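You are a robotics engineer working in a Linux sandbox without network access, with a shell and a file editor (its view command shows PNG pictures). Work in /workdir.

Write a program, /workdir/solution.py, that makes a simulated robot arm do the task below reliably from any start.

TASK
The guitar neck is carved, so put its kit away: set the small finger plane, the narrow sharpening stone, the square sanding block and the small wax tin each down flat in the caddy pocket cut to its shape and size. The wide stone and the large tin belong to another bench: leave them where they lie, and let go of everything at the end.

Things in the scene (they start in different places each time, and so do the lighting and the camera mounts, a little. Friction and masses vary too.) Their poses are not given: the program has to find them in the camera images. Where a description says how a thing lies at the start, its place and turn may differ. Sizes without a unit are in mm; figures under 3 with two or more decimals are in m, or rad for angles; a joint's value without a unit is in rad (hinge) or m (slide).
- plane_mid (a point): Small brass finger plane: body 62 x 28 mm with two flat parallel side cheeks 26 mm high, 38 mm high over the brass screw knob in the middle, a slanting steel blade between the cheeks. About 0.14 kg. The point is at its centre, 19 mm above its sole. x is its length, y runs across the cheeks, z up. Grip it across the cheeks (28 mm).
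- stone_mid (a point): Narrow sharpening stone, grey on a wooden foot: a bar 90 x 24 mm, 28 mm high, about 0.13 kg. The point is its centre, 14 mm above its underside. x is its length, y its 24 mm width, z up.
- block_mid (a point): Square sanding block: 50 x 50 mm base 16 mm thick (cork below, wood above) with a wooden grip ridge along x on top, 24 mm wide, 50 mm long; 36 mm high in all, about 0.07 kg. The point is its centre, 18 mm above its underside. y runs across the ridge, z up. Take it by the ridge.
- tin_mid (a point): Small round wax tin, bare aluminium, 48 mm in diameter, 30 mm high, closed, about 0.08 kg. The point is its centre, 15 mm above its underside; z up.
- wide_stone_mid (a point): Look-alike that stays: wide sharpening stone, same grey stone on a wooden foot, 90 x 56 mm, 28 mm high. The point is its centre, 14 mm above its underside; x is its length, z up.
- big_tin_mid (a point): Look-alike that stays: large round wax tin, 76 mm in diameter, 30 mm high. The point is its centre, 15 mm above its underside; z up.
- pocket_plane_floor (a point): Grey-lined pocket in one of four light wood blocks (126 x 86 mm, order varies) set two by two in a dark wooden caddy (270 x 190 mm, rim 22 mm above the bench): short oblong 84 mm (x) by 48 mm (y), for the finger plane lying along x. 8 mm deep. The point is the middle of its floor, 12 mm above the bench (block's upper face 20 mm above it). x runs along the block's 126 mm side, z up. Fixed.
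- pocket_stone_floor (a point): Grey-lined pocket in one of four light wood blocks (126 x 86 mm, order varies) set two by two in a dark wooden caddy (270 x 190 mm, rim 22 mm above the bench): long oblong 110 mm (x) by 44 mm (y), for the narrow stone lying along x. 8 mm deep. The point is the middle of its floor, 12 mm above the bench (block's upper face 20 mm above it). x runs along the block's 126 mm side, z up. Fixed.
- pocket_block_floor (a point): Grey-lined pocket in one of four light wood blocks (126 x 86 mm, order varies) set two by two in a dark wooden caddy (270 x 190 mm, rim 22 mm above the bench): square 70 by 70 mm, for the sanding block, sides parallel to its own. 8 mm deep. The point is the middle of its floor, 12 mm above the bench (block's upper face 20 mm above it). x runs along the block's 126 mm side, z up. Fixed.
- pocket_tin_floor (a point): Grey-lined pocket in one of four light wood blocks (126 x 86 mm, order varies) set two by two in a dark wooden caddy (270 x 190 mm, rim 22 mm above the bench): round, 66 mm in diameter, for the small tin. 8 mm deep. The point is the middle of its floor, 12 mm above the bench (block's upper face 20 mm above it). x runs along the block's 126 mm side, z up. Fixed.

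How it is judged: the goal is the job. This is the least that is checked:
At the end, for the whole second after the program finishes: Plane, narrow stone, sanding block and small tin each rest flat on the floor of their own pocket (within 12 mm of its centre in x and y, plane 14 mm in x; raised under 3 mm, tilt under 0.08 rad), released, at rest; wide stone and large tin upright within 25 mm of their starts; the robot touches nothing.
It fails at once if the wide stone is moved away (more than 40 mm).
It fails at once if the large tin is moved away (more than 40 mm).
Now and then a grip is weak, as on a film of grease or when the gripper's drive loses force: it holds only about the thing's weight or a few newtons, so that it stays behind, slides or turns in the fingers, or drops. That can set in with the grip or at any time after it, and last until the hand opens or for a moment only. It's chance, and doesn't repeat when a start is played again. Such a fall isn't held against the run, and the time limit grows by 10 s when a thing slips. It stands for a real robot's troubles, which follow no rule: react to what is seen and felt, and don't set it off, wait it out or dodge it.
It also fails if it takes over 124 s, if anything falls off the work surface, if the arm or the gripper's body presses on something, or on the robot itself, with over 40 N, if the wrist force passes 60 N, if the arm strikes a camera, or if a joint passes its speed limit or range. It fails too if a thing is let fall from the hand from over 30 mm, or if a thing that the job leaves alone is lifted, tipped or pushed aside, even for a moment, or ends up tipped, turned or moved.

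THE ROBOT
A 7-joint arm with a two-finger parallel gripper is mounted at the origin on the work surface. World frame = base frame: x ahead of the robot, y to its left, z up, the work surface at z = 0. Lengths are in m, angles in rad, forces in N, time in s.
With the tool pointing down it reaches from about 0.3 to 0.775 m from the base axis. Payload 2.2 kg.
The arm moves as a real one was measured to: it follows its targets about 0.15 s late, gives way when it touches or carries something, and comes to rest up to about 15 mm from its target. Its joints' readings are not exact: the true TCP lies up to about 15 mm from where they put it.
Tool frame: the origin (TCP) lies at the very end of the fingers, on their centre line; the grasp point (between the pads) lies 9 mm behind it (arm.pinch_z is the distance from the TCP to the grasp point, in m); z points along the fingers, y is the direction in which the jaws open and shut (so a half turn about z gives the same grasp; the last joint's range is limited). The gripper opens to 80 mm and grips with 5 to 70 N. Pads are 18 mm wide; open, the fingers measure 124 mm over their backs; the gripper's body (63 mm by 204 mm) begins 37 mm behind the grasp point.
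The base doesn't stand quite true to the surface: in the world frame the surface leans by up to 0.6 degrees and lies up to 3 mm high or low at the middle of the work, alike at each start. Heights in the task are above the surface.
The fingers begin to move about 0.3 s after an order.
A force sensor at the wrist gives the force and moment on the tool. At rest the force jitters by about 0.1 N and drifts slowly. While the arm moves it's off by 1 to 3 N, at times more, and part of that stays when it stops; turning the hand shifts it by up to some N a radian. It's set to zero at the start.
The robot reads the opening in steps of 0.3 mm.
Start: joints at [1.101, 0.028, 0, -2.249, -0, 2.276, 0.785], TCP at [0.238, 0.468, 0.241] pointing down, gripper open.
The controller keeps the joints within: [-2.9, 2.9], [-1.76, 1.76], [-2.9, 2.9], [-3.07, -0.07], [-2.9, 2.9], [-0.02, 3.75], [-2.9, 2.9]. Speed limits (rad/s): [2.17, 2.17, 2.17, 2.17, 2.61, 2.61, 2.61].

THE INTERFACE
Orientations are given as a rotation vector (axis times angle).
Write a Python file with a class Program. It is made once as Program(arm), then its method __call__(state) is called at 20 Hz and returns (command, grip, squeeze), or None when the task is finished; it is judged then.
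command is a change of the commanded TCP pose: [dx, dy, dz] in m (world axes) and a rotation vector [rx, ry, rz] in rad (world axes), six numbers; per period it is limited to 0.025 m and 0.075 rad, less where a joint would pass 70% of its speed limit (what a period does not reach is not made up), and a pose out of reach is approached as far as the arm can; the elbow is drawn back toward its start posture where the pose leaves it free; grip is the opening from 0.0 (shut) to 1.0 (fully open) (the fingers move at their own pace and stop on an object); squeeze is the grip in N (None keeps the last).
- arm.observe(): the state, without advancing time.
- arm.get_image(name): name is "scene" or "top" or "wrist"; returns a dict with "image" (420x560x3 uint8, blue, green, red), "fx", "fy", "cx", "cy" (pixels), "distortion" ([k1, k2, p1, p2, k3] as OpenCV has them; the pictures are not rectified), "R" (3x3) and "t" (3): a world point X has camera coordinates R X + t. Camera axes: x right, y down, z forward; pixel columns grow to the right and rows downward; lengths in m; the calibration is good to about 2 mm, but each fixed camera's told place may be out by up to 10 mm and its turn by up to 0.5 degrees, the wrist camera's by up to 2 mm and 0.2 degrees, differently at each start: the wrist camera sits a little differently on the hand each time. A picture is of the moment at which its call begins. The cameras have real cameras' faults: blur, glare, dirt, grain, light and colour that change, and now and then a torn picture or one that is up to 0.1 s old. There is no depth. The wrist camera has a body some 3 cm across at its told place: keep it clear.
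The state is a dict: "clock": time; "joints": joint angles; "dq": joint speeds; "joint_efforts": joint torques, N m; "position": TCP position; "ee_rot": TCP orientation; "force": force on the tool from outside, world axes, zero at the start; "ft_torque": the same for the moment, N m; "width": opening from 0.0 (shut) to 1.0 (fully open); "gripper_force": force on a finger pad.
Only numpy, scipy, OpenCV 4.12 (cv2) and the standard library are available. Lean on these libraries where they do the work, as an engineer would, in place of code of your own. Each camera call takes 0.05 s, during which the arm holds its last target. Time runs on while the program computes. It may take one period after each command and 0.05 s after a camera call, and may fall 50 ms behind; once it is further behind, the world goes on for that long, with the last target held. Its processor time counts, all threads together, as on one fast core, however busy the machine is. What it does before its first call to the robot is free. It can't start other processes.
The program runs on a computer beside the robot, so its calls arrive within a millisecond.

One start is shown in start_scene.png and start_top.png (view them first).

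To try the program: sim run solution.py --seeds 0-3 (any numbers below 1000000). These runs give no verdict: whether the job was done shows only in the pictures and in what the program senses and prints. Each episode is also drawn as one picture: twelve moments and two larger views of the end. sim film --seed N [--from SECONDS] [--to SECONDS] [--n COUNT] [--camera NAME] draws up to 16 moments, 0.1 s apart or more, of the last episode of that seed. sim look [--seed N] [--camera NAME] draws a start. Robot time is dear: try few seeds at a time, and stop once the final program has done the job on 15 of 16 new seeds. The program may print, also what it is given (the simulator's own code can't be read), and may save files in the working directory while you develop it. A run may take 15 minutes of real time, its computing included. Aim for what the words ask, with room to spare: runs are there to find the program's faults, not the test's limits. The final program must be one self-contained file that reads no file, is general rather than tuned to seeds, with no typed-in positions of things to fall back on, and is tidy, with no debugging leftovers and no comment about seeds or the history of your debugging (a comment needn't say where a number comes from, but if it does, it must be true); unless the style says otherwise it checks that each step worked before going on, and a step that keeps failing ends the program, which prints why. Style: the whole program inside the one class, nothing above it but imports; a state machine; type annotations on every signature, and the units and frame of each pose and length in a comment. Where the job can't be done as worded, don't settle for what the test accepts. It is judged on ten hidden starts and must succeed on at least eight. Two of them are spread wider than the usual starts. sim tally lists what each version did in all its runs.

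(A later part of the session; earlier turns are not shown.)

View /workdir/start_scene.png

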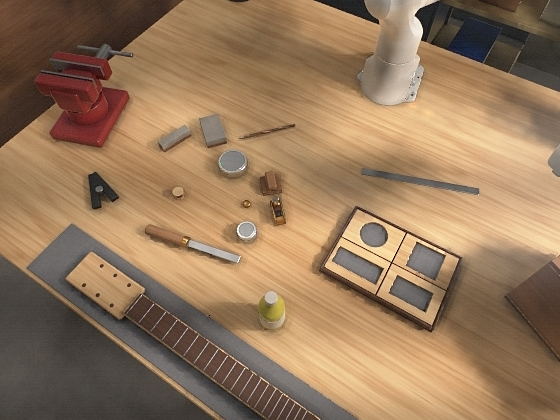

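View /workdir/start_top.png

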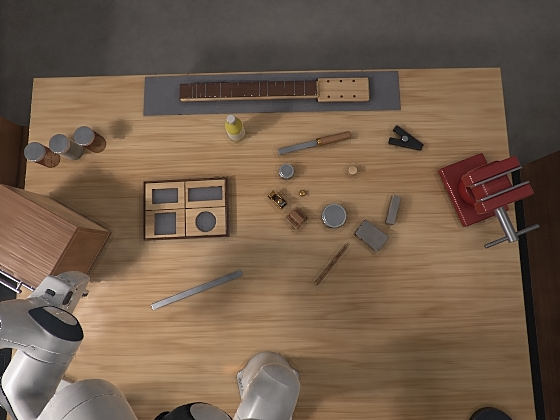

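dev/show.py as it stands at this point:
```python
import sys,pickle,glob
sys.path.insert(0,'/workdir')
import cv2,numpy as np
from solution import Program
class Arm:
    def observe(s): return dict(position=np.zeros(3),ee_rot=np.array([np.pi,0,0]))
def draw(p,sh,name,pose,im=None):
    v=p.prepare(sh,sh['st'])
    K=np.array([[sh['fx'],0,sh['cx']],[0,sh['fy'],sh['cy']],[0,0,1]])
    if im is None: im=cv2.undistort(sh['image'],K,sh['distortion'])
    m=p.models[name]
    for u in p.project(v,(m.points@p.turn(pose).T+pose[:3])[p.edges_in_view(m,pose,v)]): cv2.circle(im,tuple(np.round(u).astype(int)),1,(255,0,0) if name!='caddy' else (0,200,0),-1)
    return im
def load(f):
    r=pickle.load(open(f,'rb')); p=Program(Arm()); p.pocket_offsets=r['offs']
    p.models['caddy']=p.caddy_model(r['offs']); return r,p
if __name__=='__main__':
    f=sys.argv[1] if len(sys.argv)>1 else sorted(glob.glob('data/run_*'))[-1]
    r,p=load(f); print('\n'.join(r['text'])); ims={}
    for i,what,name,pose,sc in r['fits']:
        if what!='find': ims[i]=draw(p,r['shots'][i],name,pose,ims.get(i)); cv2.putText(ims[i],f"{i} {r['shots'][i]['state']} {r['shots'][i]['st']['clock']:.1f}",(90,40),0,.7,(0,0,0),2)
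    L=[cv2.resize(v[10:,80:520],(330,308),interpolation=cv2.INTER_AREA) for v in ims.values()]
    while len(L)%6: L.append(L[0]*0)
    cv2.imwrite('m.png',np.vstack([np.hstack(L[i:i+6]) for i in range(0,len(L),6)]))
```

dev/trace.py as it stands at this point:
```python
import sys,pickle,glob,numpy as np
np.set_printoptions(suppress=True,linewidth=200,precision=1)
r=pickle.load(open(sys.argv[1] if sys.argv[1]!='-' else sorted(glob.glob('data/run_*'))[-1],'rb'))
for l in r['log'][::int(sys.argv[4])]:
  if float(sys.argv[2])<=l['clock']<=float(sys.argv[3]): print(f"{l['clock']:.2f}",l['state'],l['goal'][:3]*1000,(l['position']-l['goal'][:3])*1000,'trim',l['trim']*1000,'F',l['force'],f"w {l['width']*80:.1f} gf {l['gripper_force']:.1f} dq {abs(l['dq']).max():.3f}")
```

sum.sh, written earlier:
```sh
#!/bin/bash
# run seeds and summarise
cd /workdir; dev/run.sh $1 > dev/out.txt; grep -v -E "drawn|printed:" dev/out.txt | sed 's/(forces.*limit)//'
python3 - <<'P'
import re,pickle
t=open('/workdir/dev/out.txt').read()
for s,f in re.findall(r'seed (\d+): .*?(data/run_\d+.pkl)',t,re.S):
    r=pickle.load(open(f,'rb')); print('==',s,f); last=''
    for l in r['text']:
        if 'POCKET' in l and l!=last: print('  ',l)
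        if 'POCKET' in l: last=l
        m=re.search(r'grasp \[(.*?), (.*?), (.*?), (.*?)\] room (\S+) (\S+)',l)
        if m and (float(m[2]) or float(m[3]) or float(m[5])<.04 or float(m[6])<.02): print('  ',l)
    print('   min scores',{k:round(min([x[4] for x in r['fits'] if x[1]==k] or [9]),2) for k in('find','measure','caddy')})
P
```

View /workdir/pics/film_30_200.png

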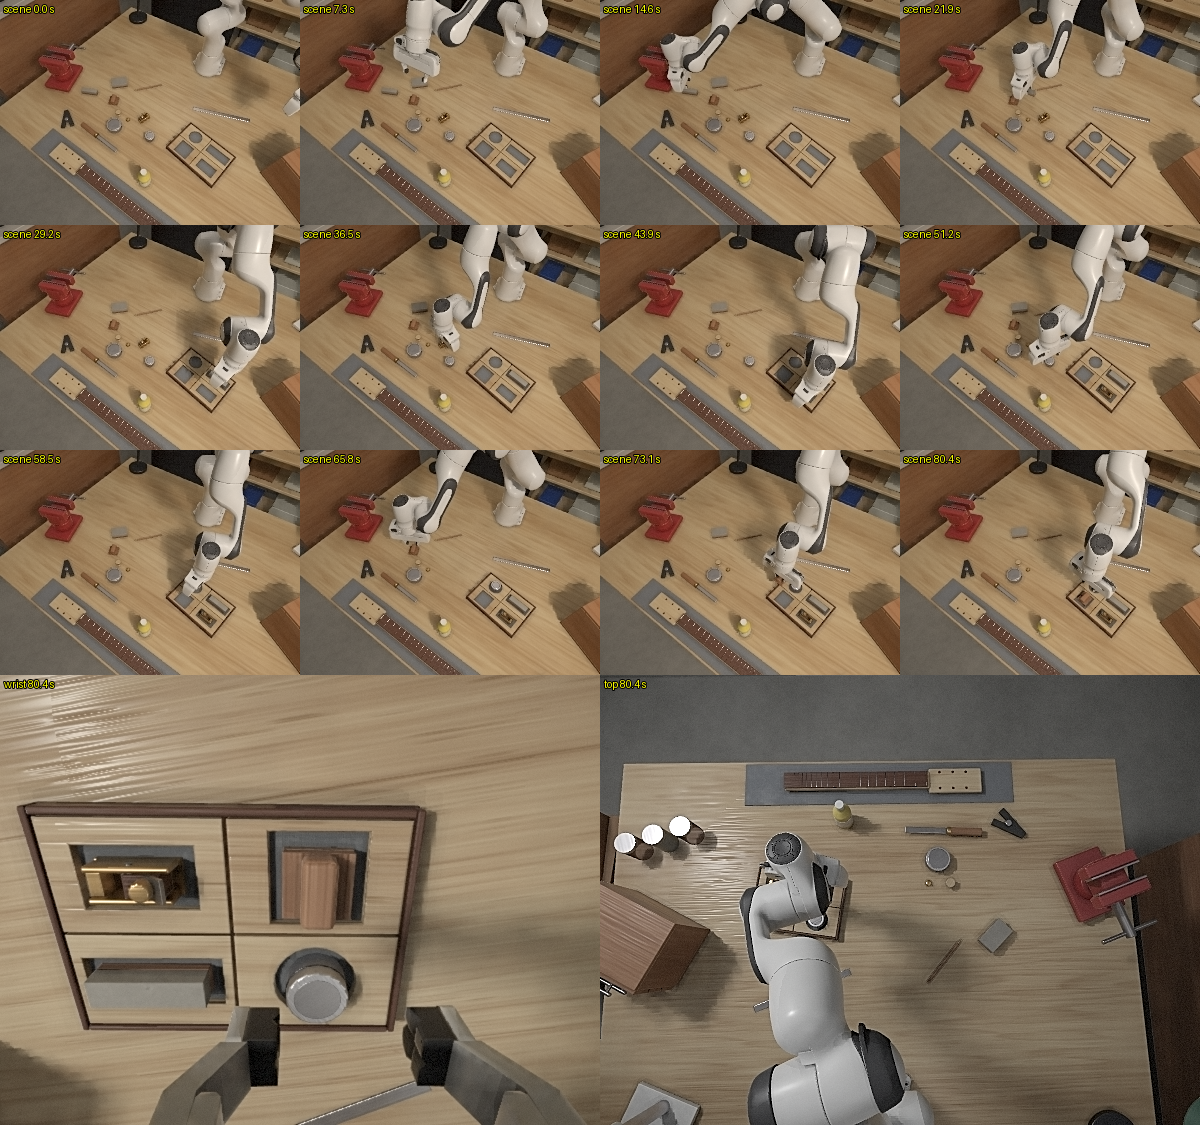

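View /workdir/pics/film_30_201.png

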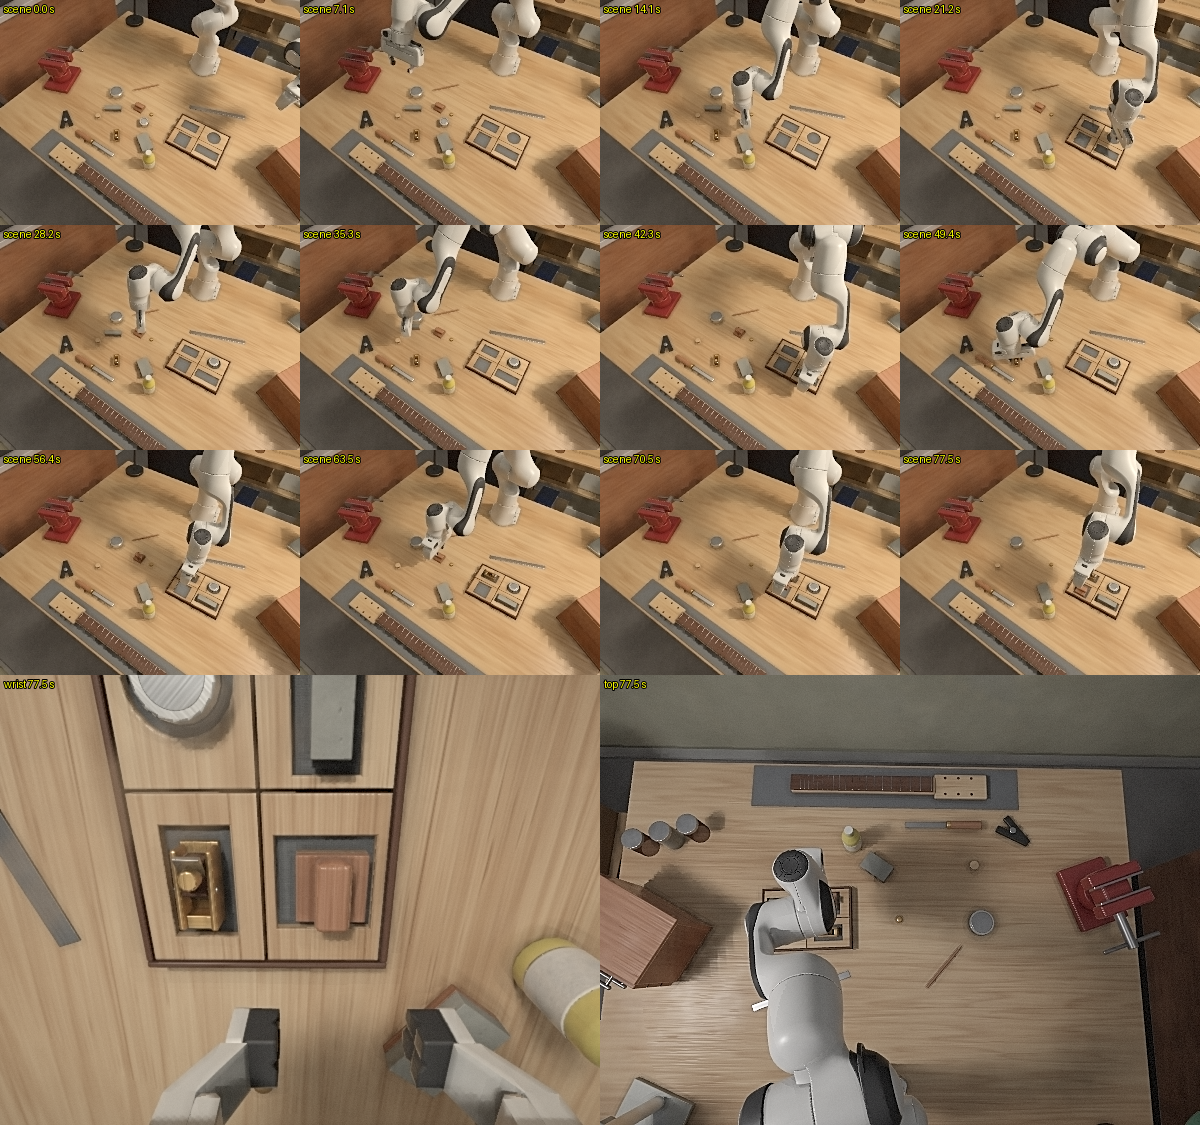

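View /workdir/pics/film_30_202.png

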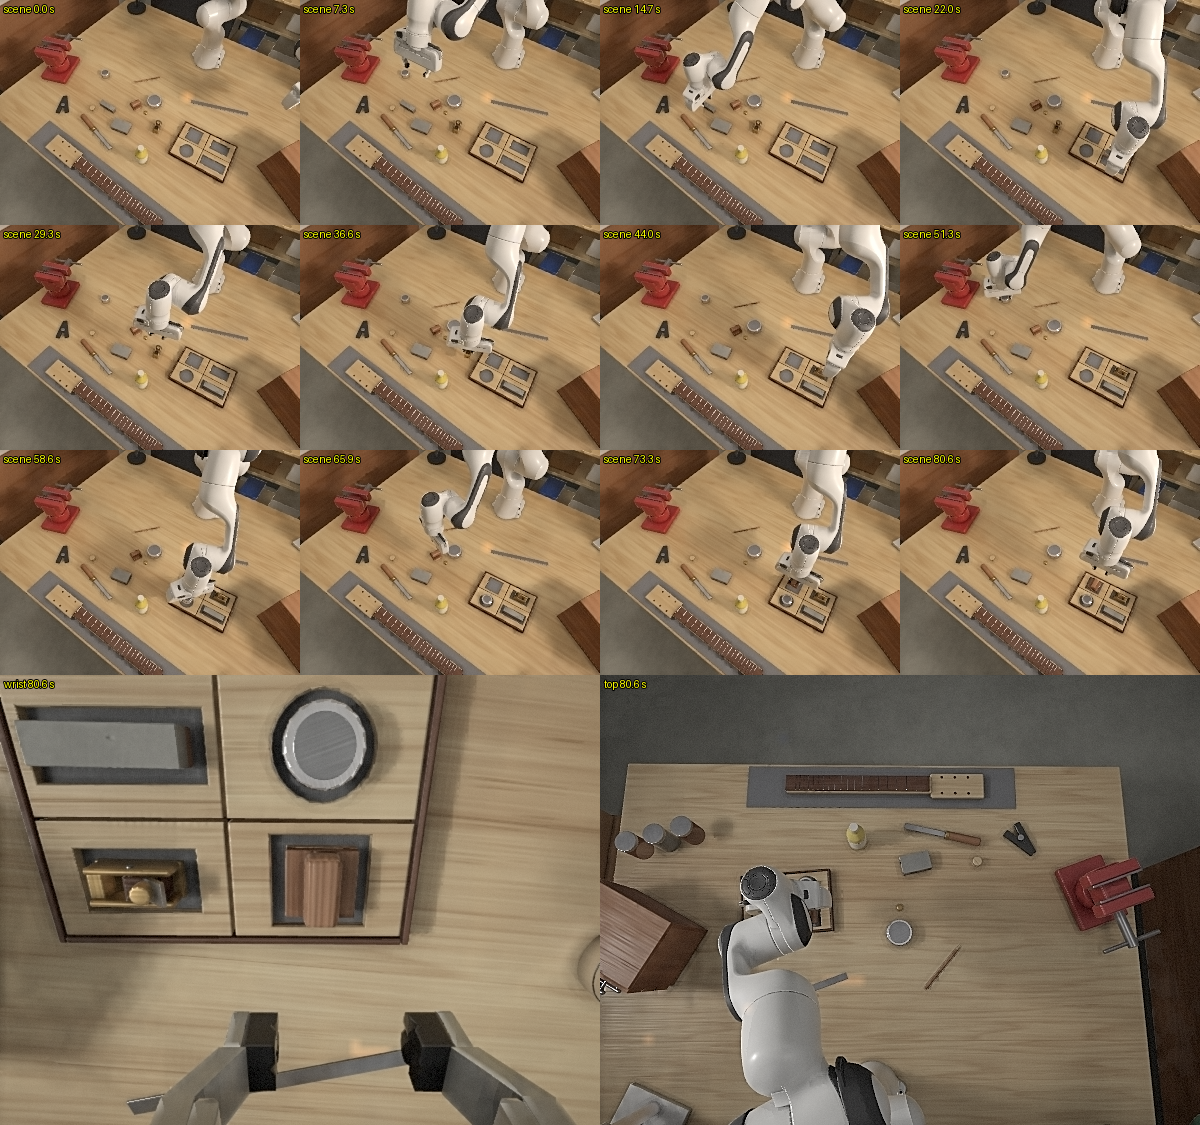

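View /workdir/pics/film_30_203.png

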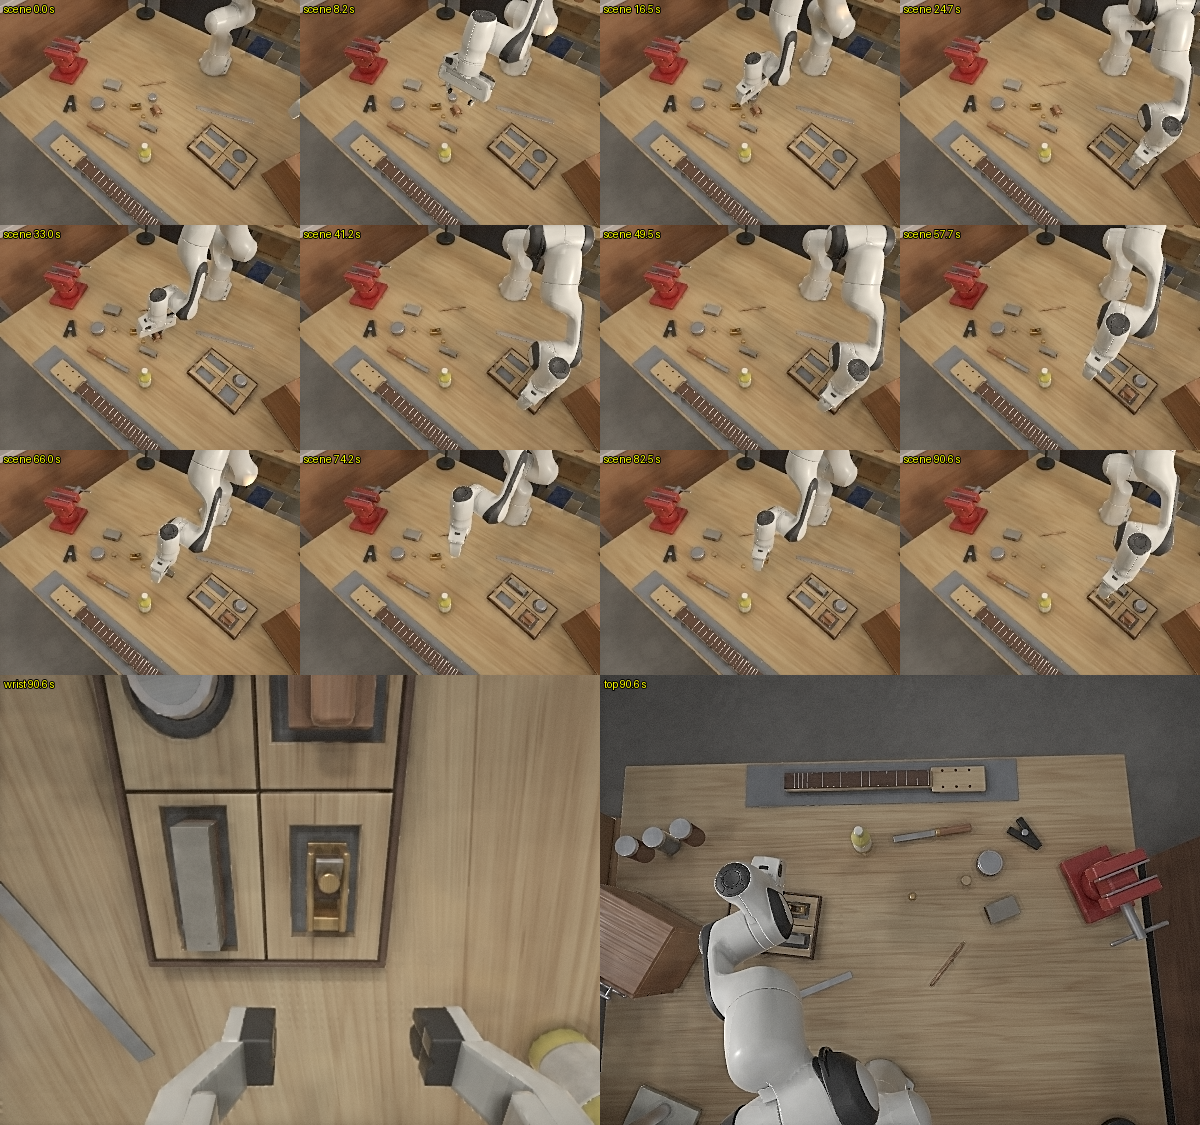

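```bash
cd /workdir && sim film --seed 203 --from 38 --to 57 --n 16 --camera wrist; dev/sum.sh 201,203
```

```text
picture: /workdir/pics/part_2_203.png
seed 201: ran (93.27 s, 2.47 s of it while the program computed)
  peaks : {'wrist_N': 5.96, 'joint_speed': 0.53}
    the tin is not held firmly
    the tin is not held firmly
    the kit is put away
    data/run_1799223484984663266.pkl {'survey': 1, 'tin': 3, 'stone': 1, 'plane': 1, 'block': 1}
seed 203: ran (90.72 s, 2.23 s of it while the program computed)
  peaks : {'wrist_N': 11.33, 'joint_speed': 0.59}
    the kit is put away
    data/run_1799223478351245469.pkl {'survey': 1, 'tin': 1, 'block': 2, 'stone': 1, 'plane': 1}
2 run
== 201 data/run_1799223484984663266.pkl
   42.3    POCKET tin True [-0.9 -2.1 -1.3] -44.8
   59.9    POCKET stone True [ 0.5 -1.3  0.6] -0.3
   76.3    POCKET plane True [-1.9  0.2  1.1] -0.2
   91.8    POCKET block True [ 0.2 -0.4  0.7] -0.4
   min scores {'find': 0.55, 'measure': 0.67, 'caddy': 0.73}
== 203 data/run_1799223478351245469.pkl
   27.7    POCKET tin True [-2.  -1.8 -0.4] -0.1
   44.2    POCKET block False [ 5.3 -9.3  0.2] -0.2
   44.2    POCKET block False [ 5.4 -9.4  0.7] 0.2
   45.1    POCKET block False [ 4.4 -9.4  0.5] 0.7
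   45.1    POCKET block False [ 5.6 -9.   6.5] 0.1
   46.7    POCKET block False [ 5.8 -9.5  3.3] 0.4
   46.7    POCKET block False [ 6.4 -9.3  4.5] 0.2
   56.7    POCKET block True [0.6 0.  0.5] -1.1
   56.7    grasp [0.0, 0.0, 0.0, 0.024] room 0.021 0.199
   58.9    grasp [0.0, 0.0, 0.0, 0.024] room 0.022 0.199
   72.7    POCKET stone True [-0.5 -1.4 -0.7] -0.5
   89.3    POCKET plane True [-2.  -1.1  0.8] -0.7
   min scores {'find': 0.78, 'measure': 0.51, 'caddy': 0.74}
```

```bash
cd /workdir && python3 dev/show.py data/run_1799223478351245469.pkl | sed -n 18,62p | cut -c1-140; python3 dev/trace.py data/run_1799223478351245469.pkl 38 42.5 2
```

View /workdir/pics/part_2_203.png

```text
22.8    caddy caddy [475.5 311.9   5.8  81.3   0. ] 0.74
24.8 -> release tin w=47.1 err=[-0.4  0.  -4.6  5.9  6.7  6.5] z=31.6 F=[-1.7 -1.3  5.4]
27.7    caddy caddy [476.3 310.3   6.5  81.    0. ] 1.02
27.7    POCKET tin True [-2.  -1.8 -0.4] -0.1
27.7    measure tin [444.4 378.1  18.1  80.9   0. ] 0.51
27.7    POCKET tin True [-2.  -1.8 -0.4] -0.1
27.7    grasp [0.0, 0.0, 0.0, 0.024] room 0.157 0.103
27.7 -> approach block w=65.2 err=[ 1.2  0.4 -0.6  7.7 -4.8 -7. ] z=171.4 F=[-0.2 -0.2 -0. ]
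29.9    measure block [474.5 -75.8   2.2  61.9   0. ] 0.83
29.9    grasp [0.0, 0.0, 0.0, 0.024] room 0.157 0.103
31.6    measure block [474.5 -75.9   0.4  61.9   0. ] 0.84
31.8 -> grasp block w=42.0 err=[-0.7 -0.6  0.4  2.2 -2.8  1.6] z=61.7 F=[-0.2  0.4  0.3]
33.9 -> lift block w=23.5 err=[-2.3 -0.3  1.  -3.6  1.4  1.7] z=20.7 F=[-0.4  0.1  0.4]
35.2 -> carry block w=23.5 err=[ 1.8 -1.6  0.6 -3.9 -2.9 -9.4] z=51.6 F=[-0.   0.2 -0.5]
38.7 -> lower block w=23.5 err=[  8.3   3.2  -3.  -12.4  -4.9   9.3] z=75.9 F=[ 0.7  0.5 -0.8]
39.1    caddy caddy [476.3 311.9   5.2  81.3   0. ] 0.78
41.3 -> release block w=23.5 err=[-1.3 -0.6 -7.2  6.3  6.3 11.7] z=38.1 F=[-1.3 -0.6  3.5]
44.2    caddy caddy [476.9 310.2   5.9  81.1   0. ] 0.95
44.2    POCKET block False [ 5.3 -9.3  0.2] -0.2
44.2    POCKET block False [ 5.4 -9.4  0.7] 0.2
44.2    measure block [540.4 370.5  18.6  81.3   0. ] 0.79
44.2    POCKET block False [ 5.4 -9.4  0.7] 0.2
44.2    grasp [0.0, 0.0, 0.0, 0.024] room 0.107 0.104
44.2 -> approach block w=41.7 err=[ 1.2  0.9  0.4  0.5 -6.8 -0.5] z=170.0 F=[-0.1  0.2  0.2]
45.1    caddy caddy [476.9 310.1   5.8  81.    0. ] 0.93
45.1    POCKET block False [ 4.4 -9.4  0.5] 0.7
45.1    POCKET block False [ 5.6 -9.   6.5] 0.1
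45.1    measure block [540.1 370.6  24.3  81.1   0. ] 0.88
45.1    POCKET block False [ 5.6 -9.   6.5] 0.1
45.1    grasp [0.0, 0.0, 0.0, 0.024] room 0.107 0.104
46.7    caddy caddy [476.1 311.1   4.9  81.3   0. ] 0.81
46.7    POCKET block False [ 5.8 -9.5  3.3] 0.4
46.7    POCKET block False [ 6.4 -9.3  4.5] 0.2
46.7    measure block [539.5 372.6  21.4  81.5   0. ] 0.82
46.7    POCKET block False [ 6.4 -9.3  4.5] 0.2
47.0 -> grasp block w=42.0 err=[ 0.9  3.4  0.6 -3.3 -6.6 -1.3] z=83.5 F=[-0.  -0.3  0.3]
49.1 -> lift block w=23.5 err=[ 0.1 -1.7 -1.1 -6.3 -1.1 -7. ] z=43.8 F=[-3.8  1.   1.8]
50.3 -> carry block w=23.5 err=[-1.6  0.2  0.9 -0.7 -2.9 -4.9] z=71.6 F=[-0.1  0.  -0.7]
51.6 -> lower block w=23.5 err=[ -3.5  -2.7  -2.6  -1.5  -1.4 -14.3] z=76.4 F=[-0.   0.3 -0.6]
51.8    caddy caddy [476.1 312.2   5.3  81.3   0. ] 0.78
53.9 -> release block w=23.5 err=[ 0.8  0.6 -5.  -2.7 -0.6 -0.2] z=43.5 F=[-2.7 -2.1  7.8]
56.7    caddy caddy [476.9 310.5   6.4  81.1   0. ] 0.98
56.7    POCKET block True [0.6 0.  0.5] -1.1
56.7    measure block [530.4 367.5  18.9  80.    0. ] 0.90
56.7    POCKET block True [0.6 0.  0.5] -1.1
38.03 carry [514.8 333.7  72.8] [-19.8 -26.3   6.3] trim [ -2.1  -0.9   6.3  -2.7   1.  -10.3] F [-0.4 -0.2 -0.4] w 23.5 gf 30.0 dq 0.469
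38.13 carry [519.1 344.1  72.8] [-19.1 -23.    6. ] trim [ -2.1  -0.9   6.3  -2.7   1.  -10.3] F [-1.   0.9  0.1] w 23.5 gf 30.0 dq 0.445
38.23 carry [522.9 352.7  72.8] [-18.  -19.5   5.6] trim [ -2.1  -0.9   6.3  -2.7   1.  -10.3] F [ 0.   0.8 -1.2] w 23.5 gf 30.0 dq 0.412
38.33 carry [525.9 359.4  72.8] [-16.6 -15.8   5.1] trim [ -2.1  -0.9   6.3  -2.7   1.  -10.3] F [-0.3  0.6 -0.5] w 23.5 gf 30.0 dq 0.369
38.43 carry [528.2 364.2  72.8] [-15.  -12.    4.6] trim [ -1.2  -0.9   5.9  -3.8   1.  -10.3] F [ 0.  -0.1 -0.2] w 23.5 gf 30.0 dq 0.315
38.53 carry [529.5 367.1  72.8] [-13.   -8.2   4.1] trim [  0.5  -0.9   5.2  -5.8   1.  -10.3] F [-0.1  0.3 -0.6] w 23.5 gf 30.0 dq 0.260
38.63 carry [530.  368.1  72.8] [-10.1  -4.7   3.5] trim [  2.1  -0.9   4.7  -7.5   1.  -10.3] F [-0.8  0.5 -1.3] w 23.5 gf 30.0 dq 0.225
38.73 lower [530.  368.1  72.8] [-6.7 -2.1  2.6] trim [  3.3  -0.9   4.3  -8.6   1.  -10. ] F [ 0.   0.2 -0.7] w 23.5 gf 30.0 dq 0.176
38.83 lower [530.  368.1  72.8] [-3.9 -1.2  1.4] trim [ 4.  -0.8  4.1 -9.1  1.  -9.3] F [ 0.   0.2 -0.6] w 23.5 gf 30.0 dq 0.107
38.93 lower [530.  368.1  72.8] [-2.  -1.3  0.3] trim [ 4.3 -0.7  4.1 -9.1  1.  -8.5] F [-0.   0.3 -0.7] w 23.5 gf 30.0 dq 0.059
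39.03 lower [530.  368.1  72.8] [-0.9 -1.4 -0.1] trim [ 4.4 -0.6  4.1 -9.1  1.  -7.6] F [-0.1  0.1 -0.6] w 23.5 gf 30.0 dq 0.034
39.18 lower [530.  368.2  71.5] [-0.3 -1.4  1.4] trim [ 4.4 -0.5  4.1 -9.1  1.  -6.8] F [ 0.1  0.  -0.5] w 23.5 gf 30.0 dq 0.031
39.28 lower [529.9 368.5  68. ] [-0.2 -1.6  5. ] trim [ 4.4 -0.4  4.1 -9.1  1.  -6.1] F [-0.2  0.2 -0.4] w 23.5 gf 30.0 dq 0.026
39.38 lower [529.8 369.   63.2] [ 0.2 -1.8  9.7] trim [ 4.4 -0.4  4.  -9.1  1.  -5.5] F [-0.1  0.  -0.4] w 23.5 gf 30.0 dq 0.029
39.48 lower [529.7 369.4  58.3] [ 0.8 -1.8 13.4] trim [ 4.4 -0.3  3.6 -9.1  1.  -4.9] F [-0.2 -0.  -0.5] w 23.5 gf 30.0 dq 0.061
39.58 lower [529.7 369.8  54.8] [ 1.3 -1.4 14. ] trim [ 4.4 -0.3  2.7 -9.1  1.  -4.2] F [0.  0.1 0.2] w 23.5 gf 30.0 dq 0.099
39.68 lower [529.7 369.9  53.5] [ 1.4 -0.9 10.2] trim [ 4.3 -0.3  1.7 -9.1  1.  -3.5] F [ 0.1  0.  -0.2] w 23.5 gf 30.0 dq 0.123
39.78 lower [529.7 369.9  53.5] [ 1.4 -0.6  4.5] trim [ 4.2 -0.3  1.1 -8.9  1.  -2.7] F [-0.4  0.4 -0.7] w 23.5 gf 30.0 dq 0.109
39.88 lower [529.7 369.9  53.5] [ 1.7 -0.3  0.8] trim [ 4.  -0.3  1.  -8.6  1.  -1.9] F [-0.2 -0.1 -0.9] w 23.5 gf 30.0 dq 0.057
39.98 lower [529.7 369.9  53.5] [ 2.3  0.  -0. ] trim [ 3.7 -0.3  1.  -8.3  1.  -1.2] F [-0.1 -0.  -1. ] w 23.5 gf 30.0 dq 0.019
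40.08 lower [529.7 369.9  51.7] [2.8 0.4 2.3] trim [ 3.4 -0.3  1.  -7.9  1.  -0.6] F [ 0.1  0.1 -0.1] w 23.5 gf 30.0 dq 0.018
40.18 lower [529.7 369.9  49.9] [2.9 0.5 4.1] trim [ 2.9 -0.3  1.  -7.4  1.  -0.1] F [ 0.   0.1 -0.4] w 23.5 gf 30.0 dq 0.019
40.28 lower [529.7 369.9  48.1] [2.7 0.4 5.4] trim [ 2.5 -0.3  1.  -6.6  1.   0.3] F [ 0.   0.3 -0.5] w 23.5 gf 30.0 dq 0.021
40.38 lower [529.7 369.9  46.3] [2.4 0.3 5.6] trim [ 2.2 -0.3  1.  -5.6  1.   0.6] F [ 0.1  0.1 -0. ] w 23.5 gf 30.0 dq 0.034
40.48 lower [529.7 369.9  44.5] [2.1 0.3 5.2] trim [ 1.9 -0.3  1.  -4.5  1.   0.8] F [-0.2  0.3 -0.6] w 23.5 gf 30.0 dq 0.046
40.58 lower [529.7 369.9  42.7] [1.9 0.3 4.8] trim [ 1.7 -0.3  1.  -3.4  1.   1.1] F [-0.2  0.3 -0.4] w 23.5 gf 30.0 dq 0.044
40.68 lower [529.7 369.9  40.9] [1.8 0.4 4.7] trim [ 1.5 -0.3  1.  -2.5  1.   1.6] F [ 0.2  0.2 -0.3] w 23.5 gf 30.0 dq 0.041
40.78 lower [529.7 369.9  39.1] [1.6 0.4 4.8] trim [ 1.3 -0.3  1.  -1.7  1.   2.3] F [-0.1 -0.  -0.8] w 23.5 gf 30.0 dq 0.036
40.88 lower [529.7 369.9  37.3] [1.5 0.4 4.9] trim [ 1.2 -0.3  1.  -1.1  1.   3.2] F [-0.1 -0.2 -0.1] w 23.5 gf 30.0 dq 0.037
40.98 lower [529.7 369.9  35.5] [1.3 0.4 4.9] trim [ 1.1 -0.3  1.  -0.7  1.   4.4] F [ 0.   0.4 -0.5] w 23.5 gf 30.0 dq 0.037
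41.08 lower [529.7 369.9  33.7] [1.1 0.4 4.9] trim [ 1.  -0.3  1.  -0.3  1.   5.7] F [-0.1  0.3 -0.7] w 23.5 gf 30.0 dq 0.037
41.18 lower [529.7 369.9  31.9] [1.3 0.6 6.3] trim [ 0.9 -0.3  1.  -0.1  1.   7. ] F [-1.1 -0.3  2.8] w 23.5 gf 30.0 dq 0.017
41.28 release [529.7 369.9  31. ] [1.3 0.6 7.2] trim [ 0.9 -0.3  1.  -0.1  1.1  7.6] F [-1.3 -0.6  3.5] w 23.5 gf 30.0 dq 0.020
41.38 release [529.7 369.9  31. ] [1.3 0.6 7.1] trim [ 0.9 -0.3  1.  -0.1  1.1  7.6] F [-1.6 -0.9  4.9] w 23.5 gf 30.0 dq 0.018
41.48 release [529.7 369.9  31. ] [1.4 0.5 7.1] trim [ 0.9 -0.3  1.  -0.1  1.1  7.6] F [-1.7 -1.   5.3] w 23.5 gf 30.0 dq 0.014
41.58 release [529.7 369.9  31. ] [1.3 0.5 7.1] trim [ 0.9 -0.3  1.  -0.1  1.1  7.6] F [-1.9 -1.1  6. ] w 23.5 gf 30.0 dq 0.014
41.68 release [529.7 369.9  31. ] [1.1 1.  6.5] trim [ 0.9 -0.3  1.  -0.1  1.1  7.6] F [-1.5  0.2  5. ] w 29.9 gf 2.2 dq 0.026
41.78 release [529.7 369.9  31. ] [0.6 2.  6.5] trim [ 0.9 -0.3  1.  -0.1  1.1  7.6] F [-2.1 -0.   5.5] w 38.8 gf 2.6 dq 0.021
41.88 release [529.7 369.9  31. ] [0.5 2.3 6.5] trim [ 0.9 -0.3  1.  -0.1  1.1  7.6] F [-2.   0.1  5.4] w 41.0 gf 2.6 dq 0.013
41.98 release [529.7 369.9  31. ] [0.6 2.3 6.6] trim [ 0.9 -0.3  1.  -0.1  1.1  7.6] F [-1.7  0.4  4.8] w 41.3 gf 2.3 dq 0.013
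42.08 release [529.7 369.9  32.3] [0.7 2.3 5.3] trim [ 0.9 -0.6 -0.1 -0.1  1.3  8.2] F [-1.7  0.4  4.6] w 41.7 gf 2.2 dq 0.013
42.18 release [529.7 369.9  35.9] [0.7 2.3 1.6] trim [ 0.9 -0.9 -1.3 -0.1  1.5  8.8] F [-2.   0.4  5.1] w 41.7 gf 2.4 dq 0.012
42.28 release [529.7 369.9  41.3] [ 0.7  2.3 -3.8] trim [ 0.9 -1.2 -2.3 -0.1  1.7  9.2] F [-1.9  0.5  5.5] w 41.7 gf 2.6 dq 0.018
42.38 release [529.7 369.9  47.5] [ 0.8  2.2 -9.9] trim [ 0.9 -1.5 -2.7 -0.1  1.9  9.6] F [-1.3  1.   3.5] w 41.7 gf 1.8 dq 0.024
42.48 release [529.7 369.9  53.5] [  1.2   1.7 -15.6] trim [ 0.8 -1.7 -2.4 -0.1  2.   9.7] F [-0.3  0.7  0.2] w 41.7 gf 0.1 dq 0.031
```

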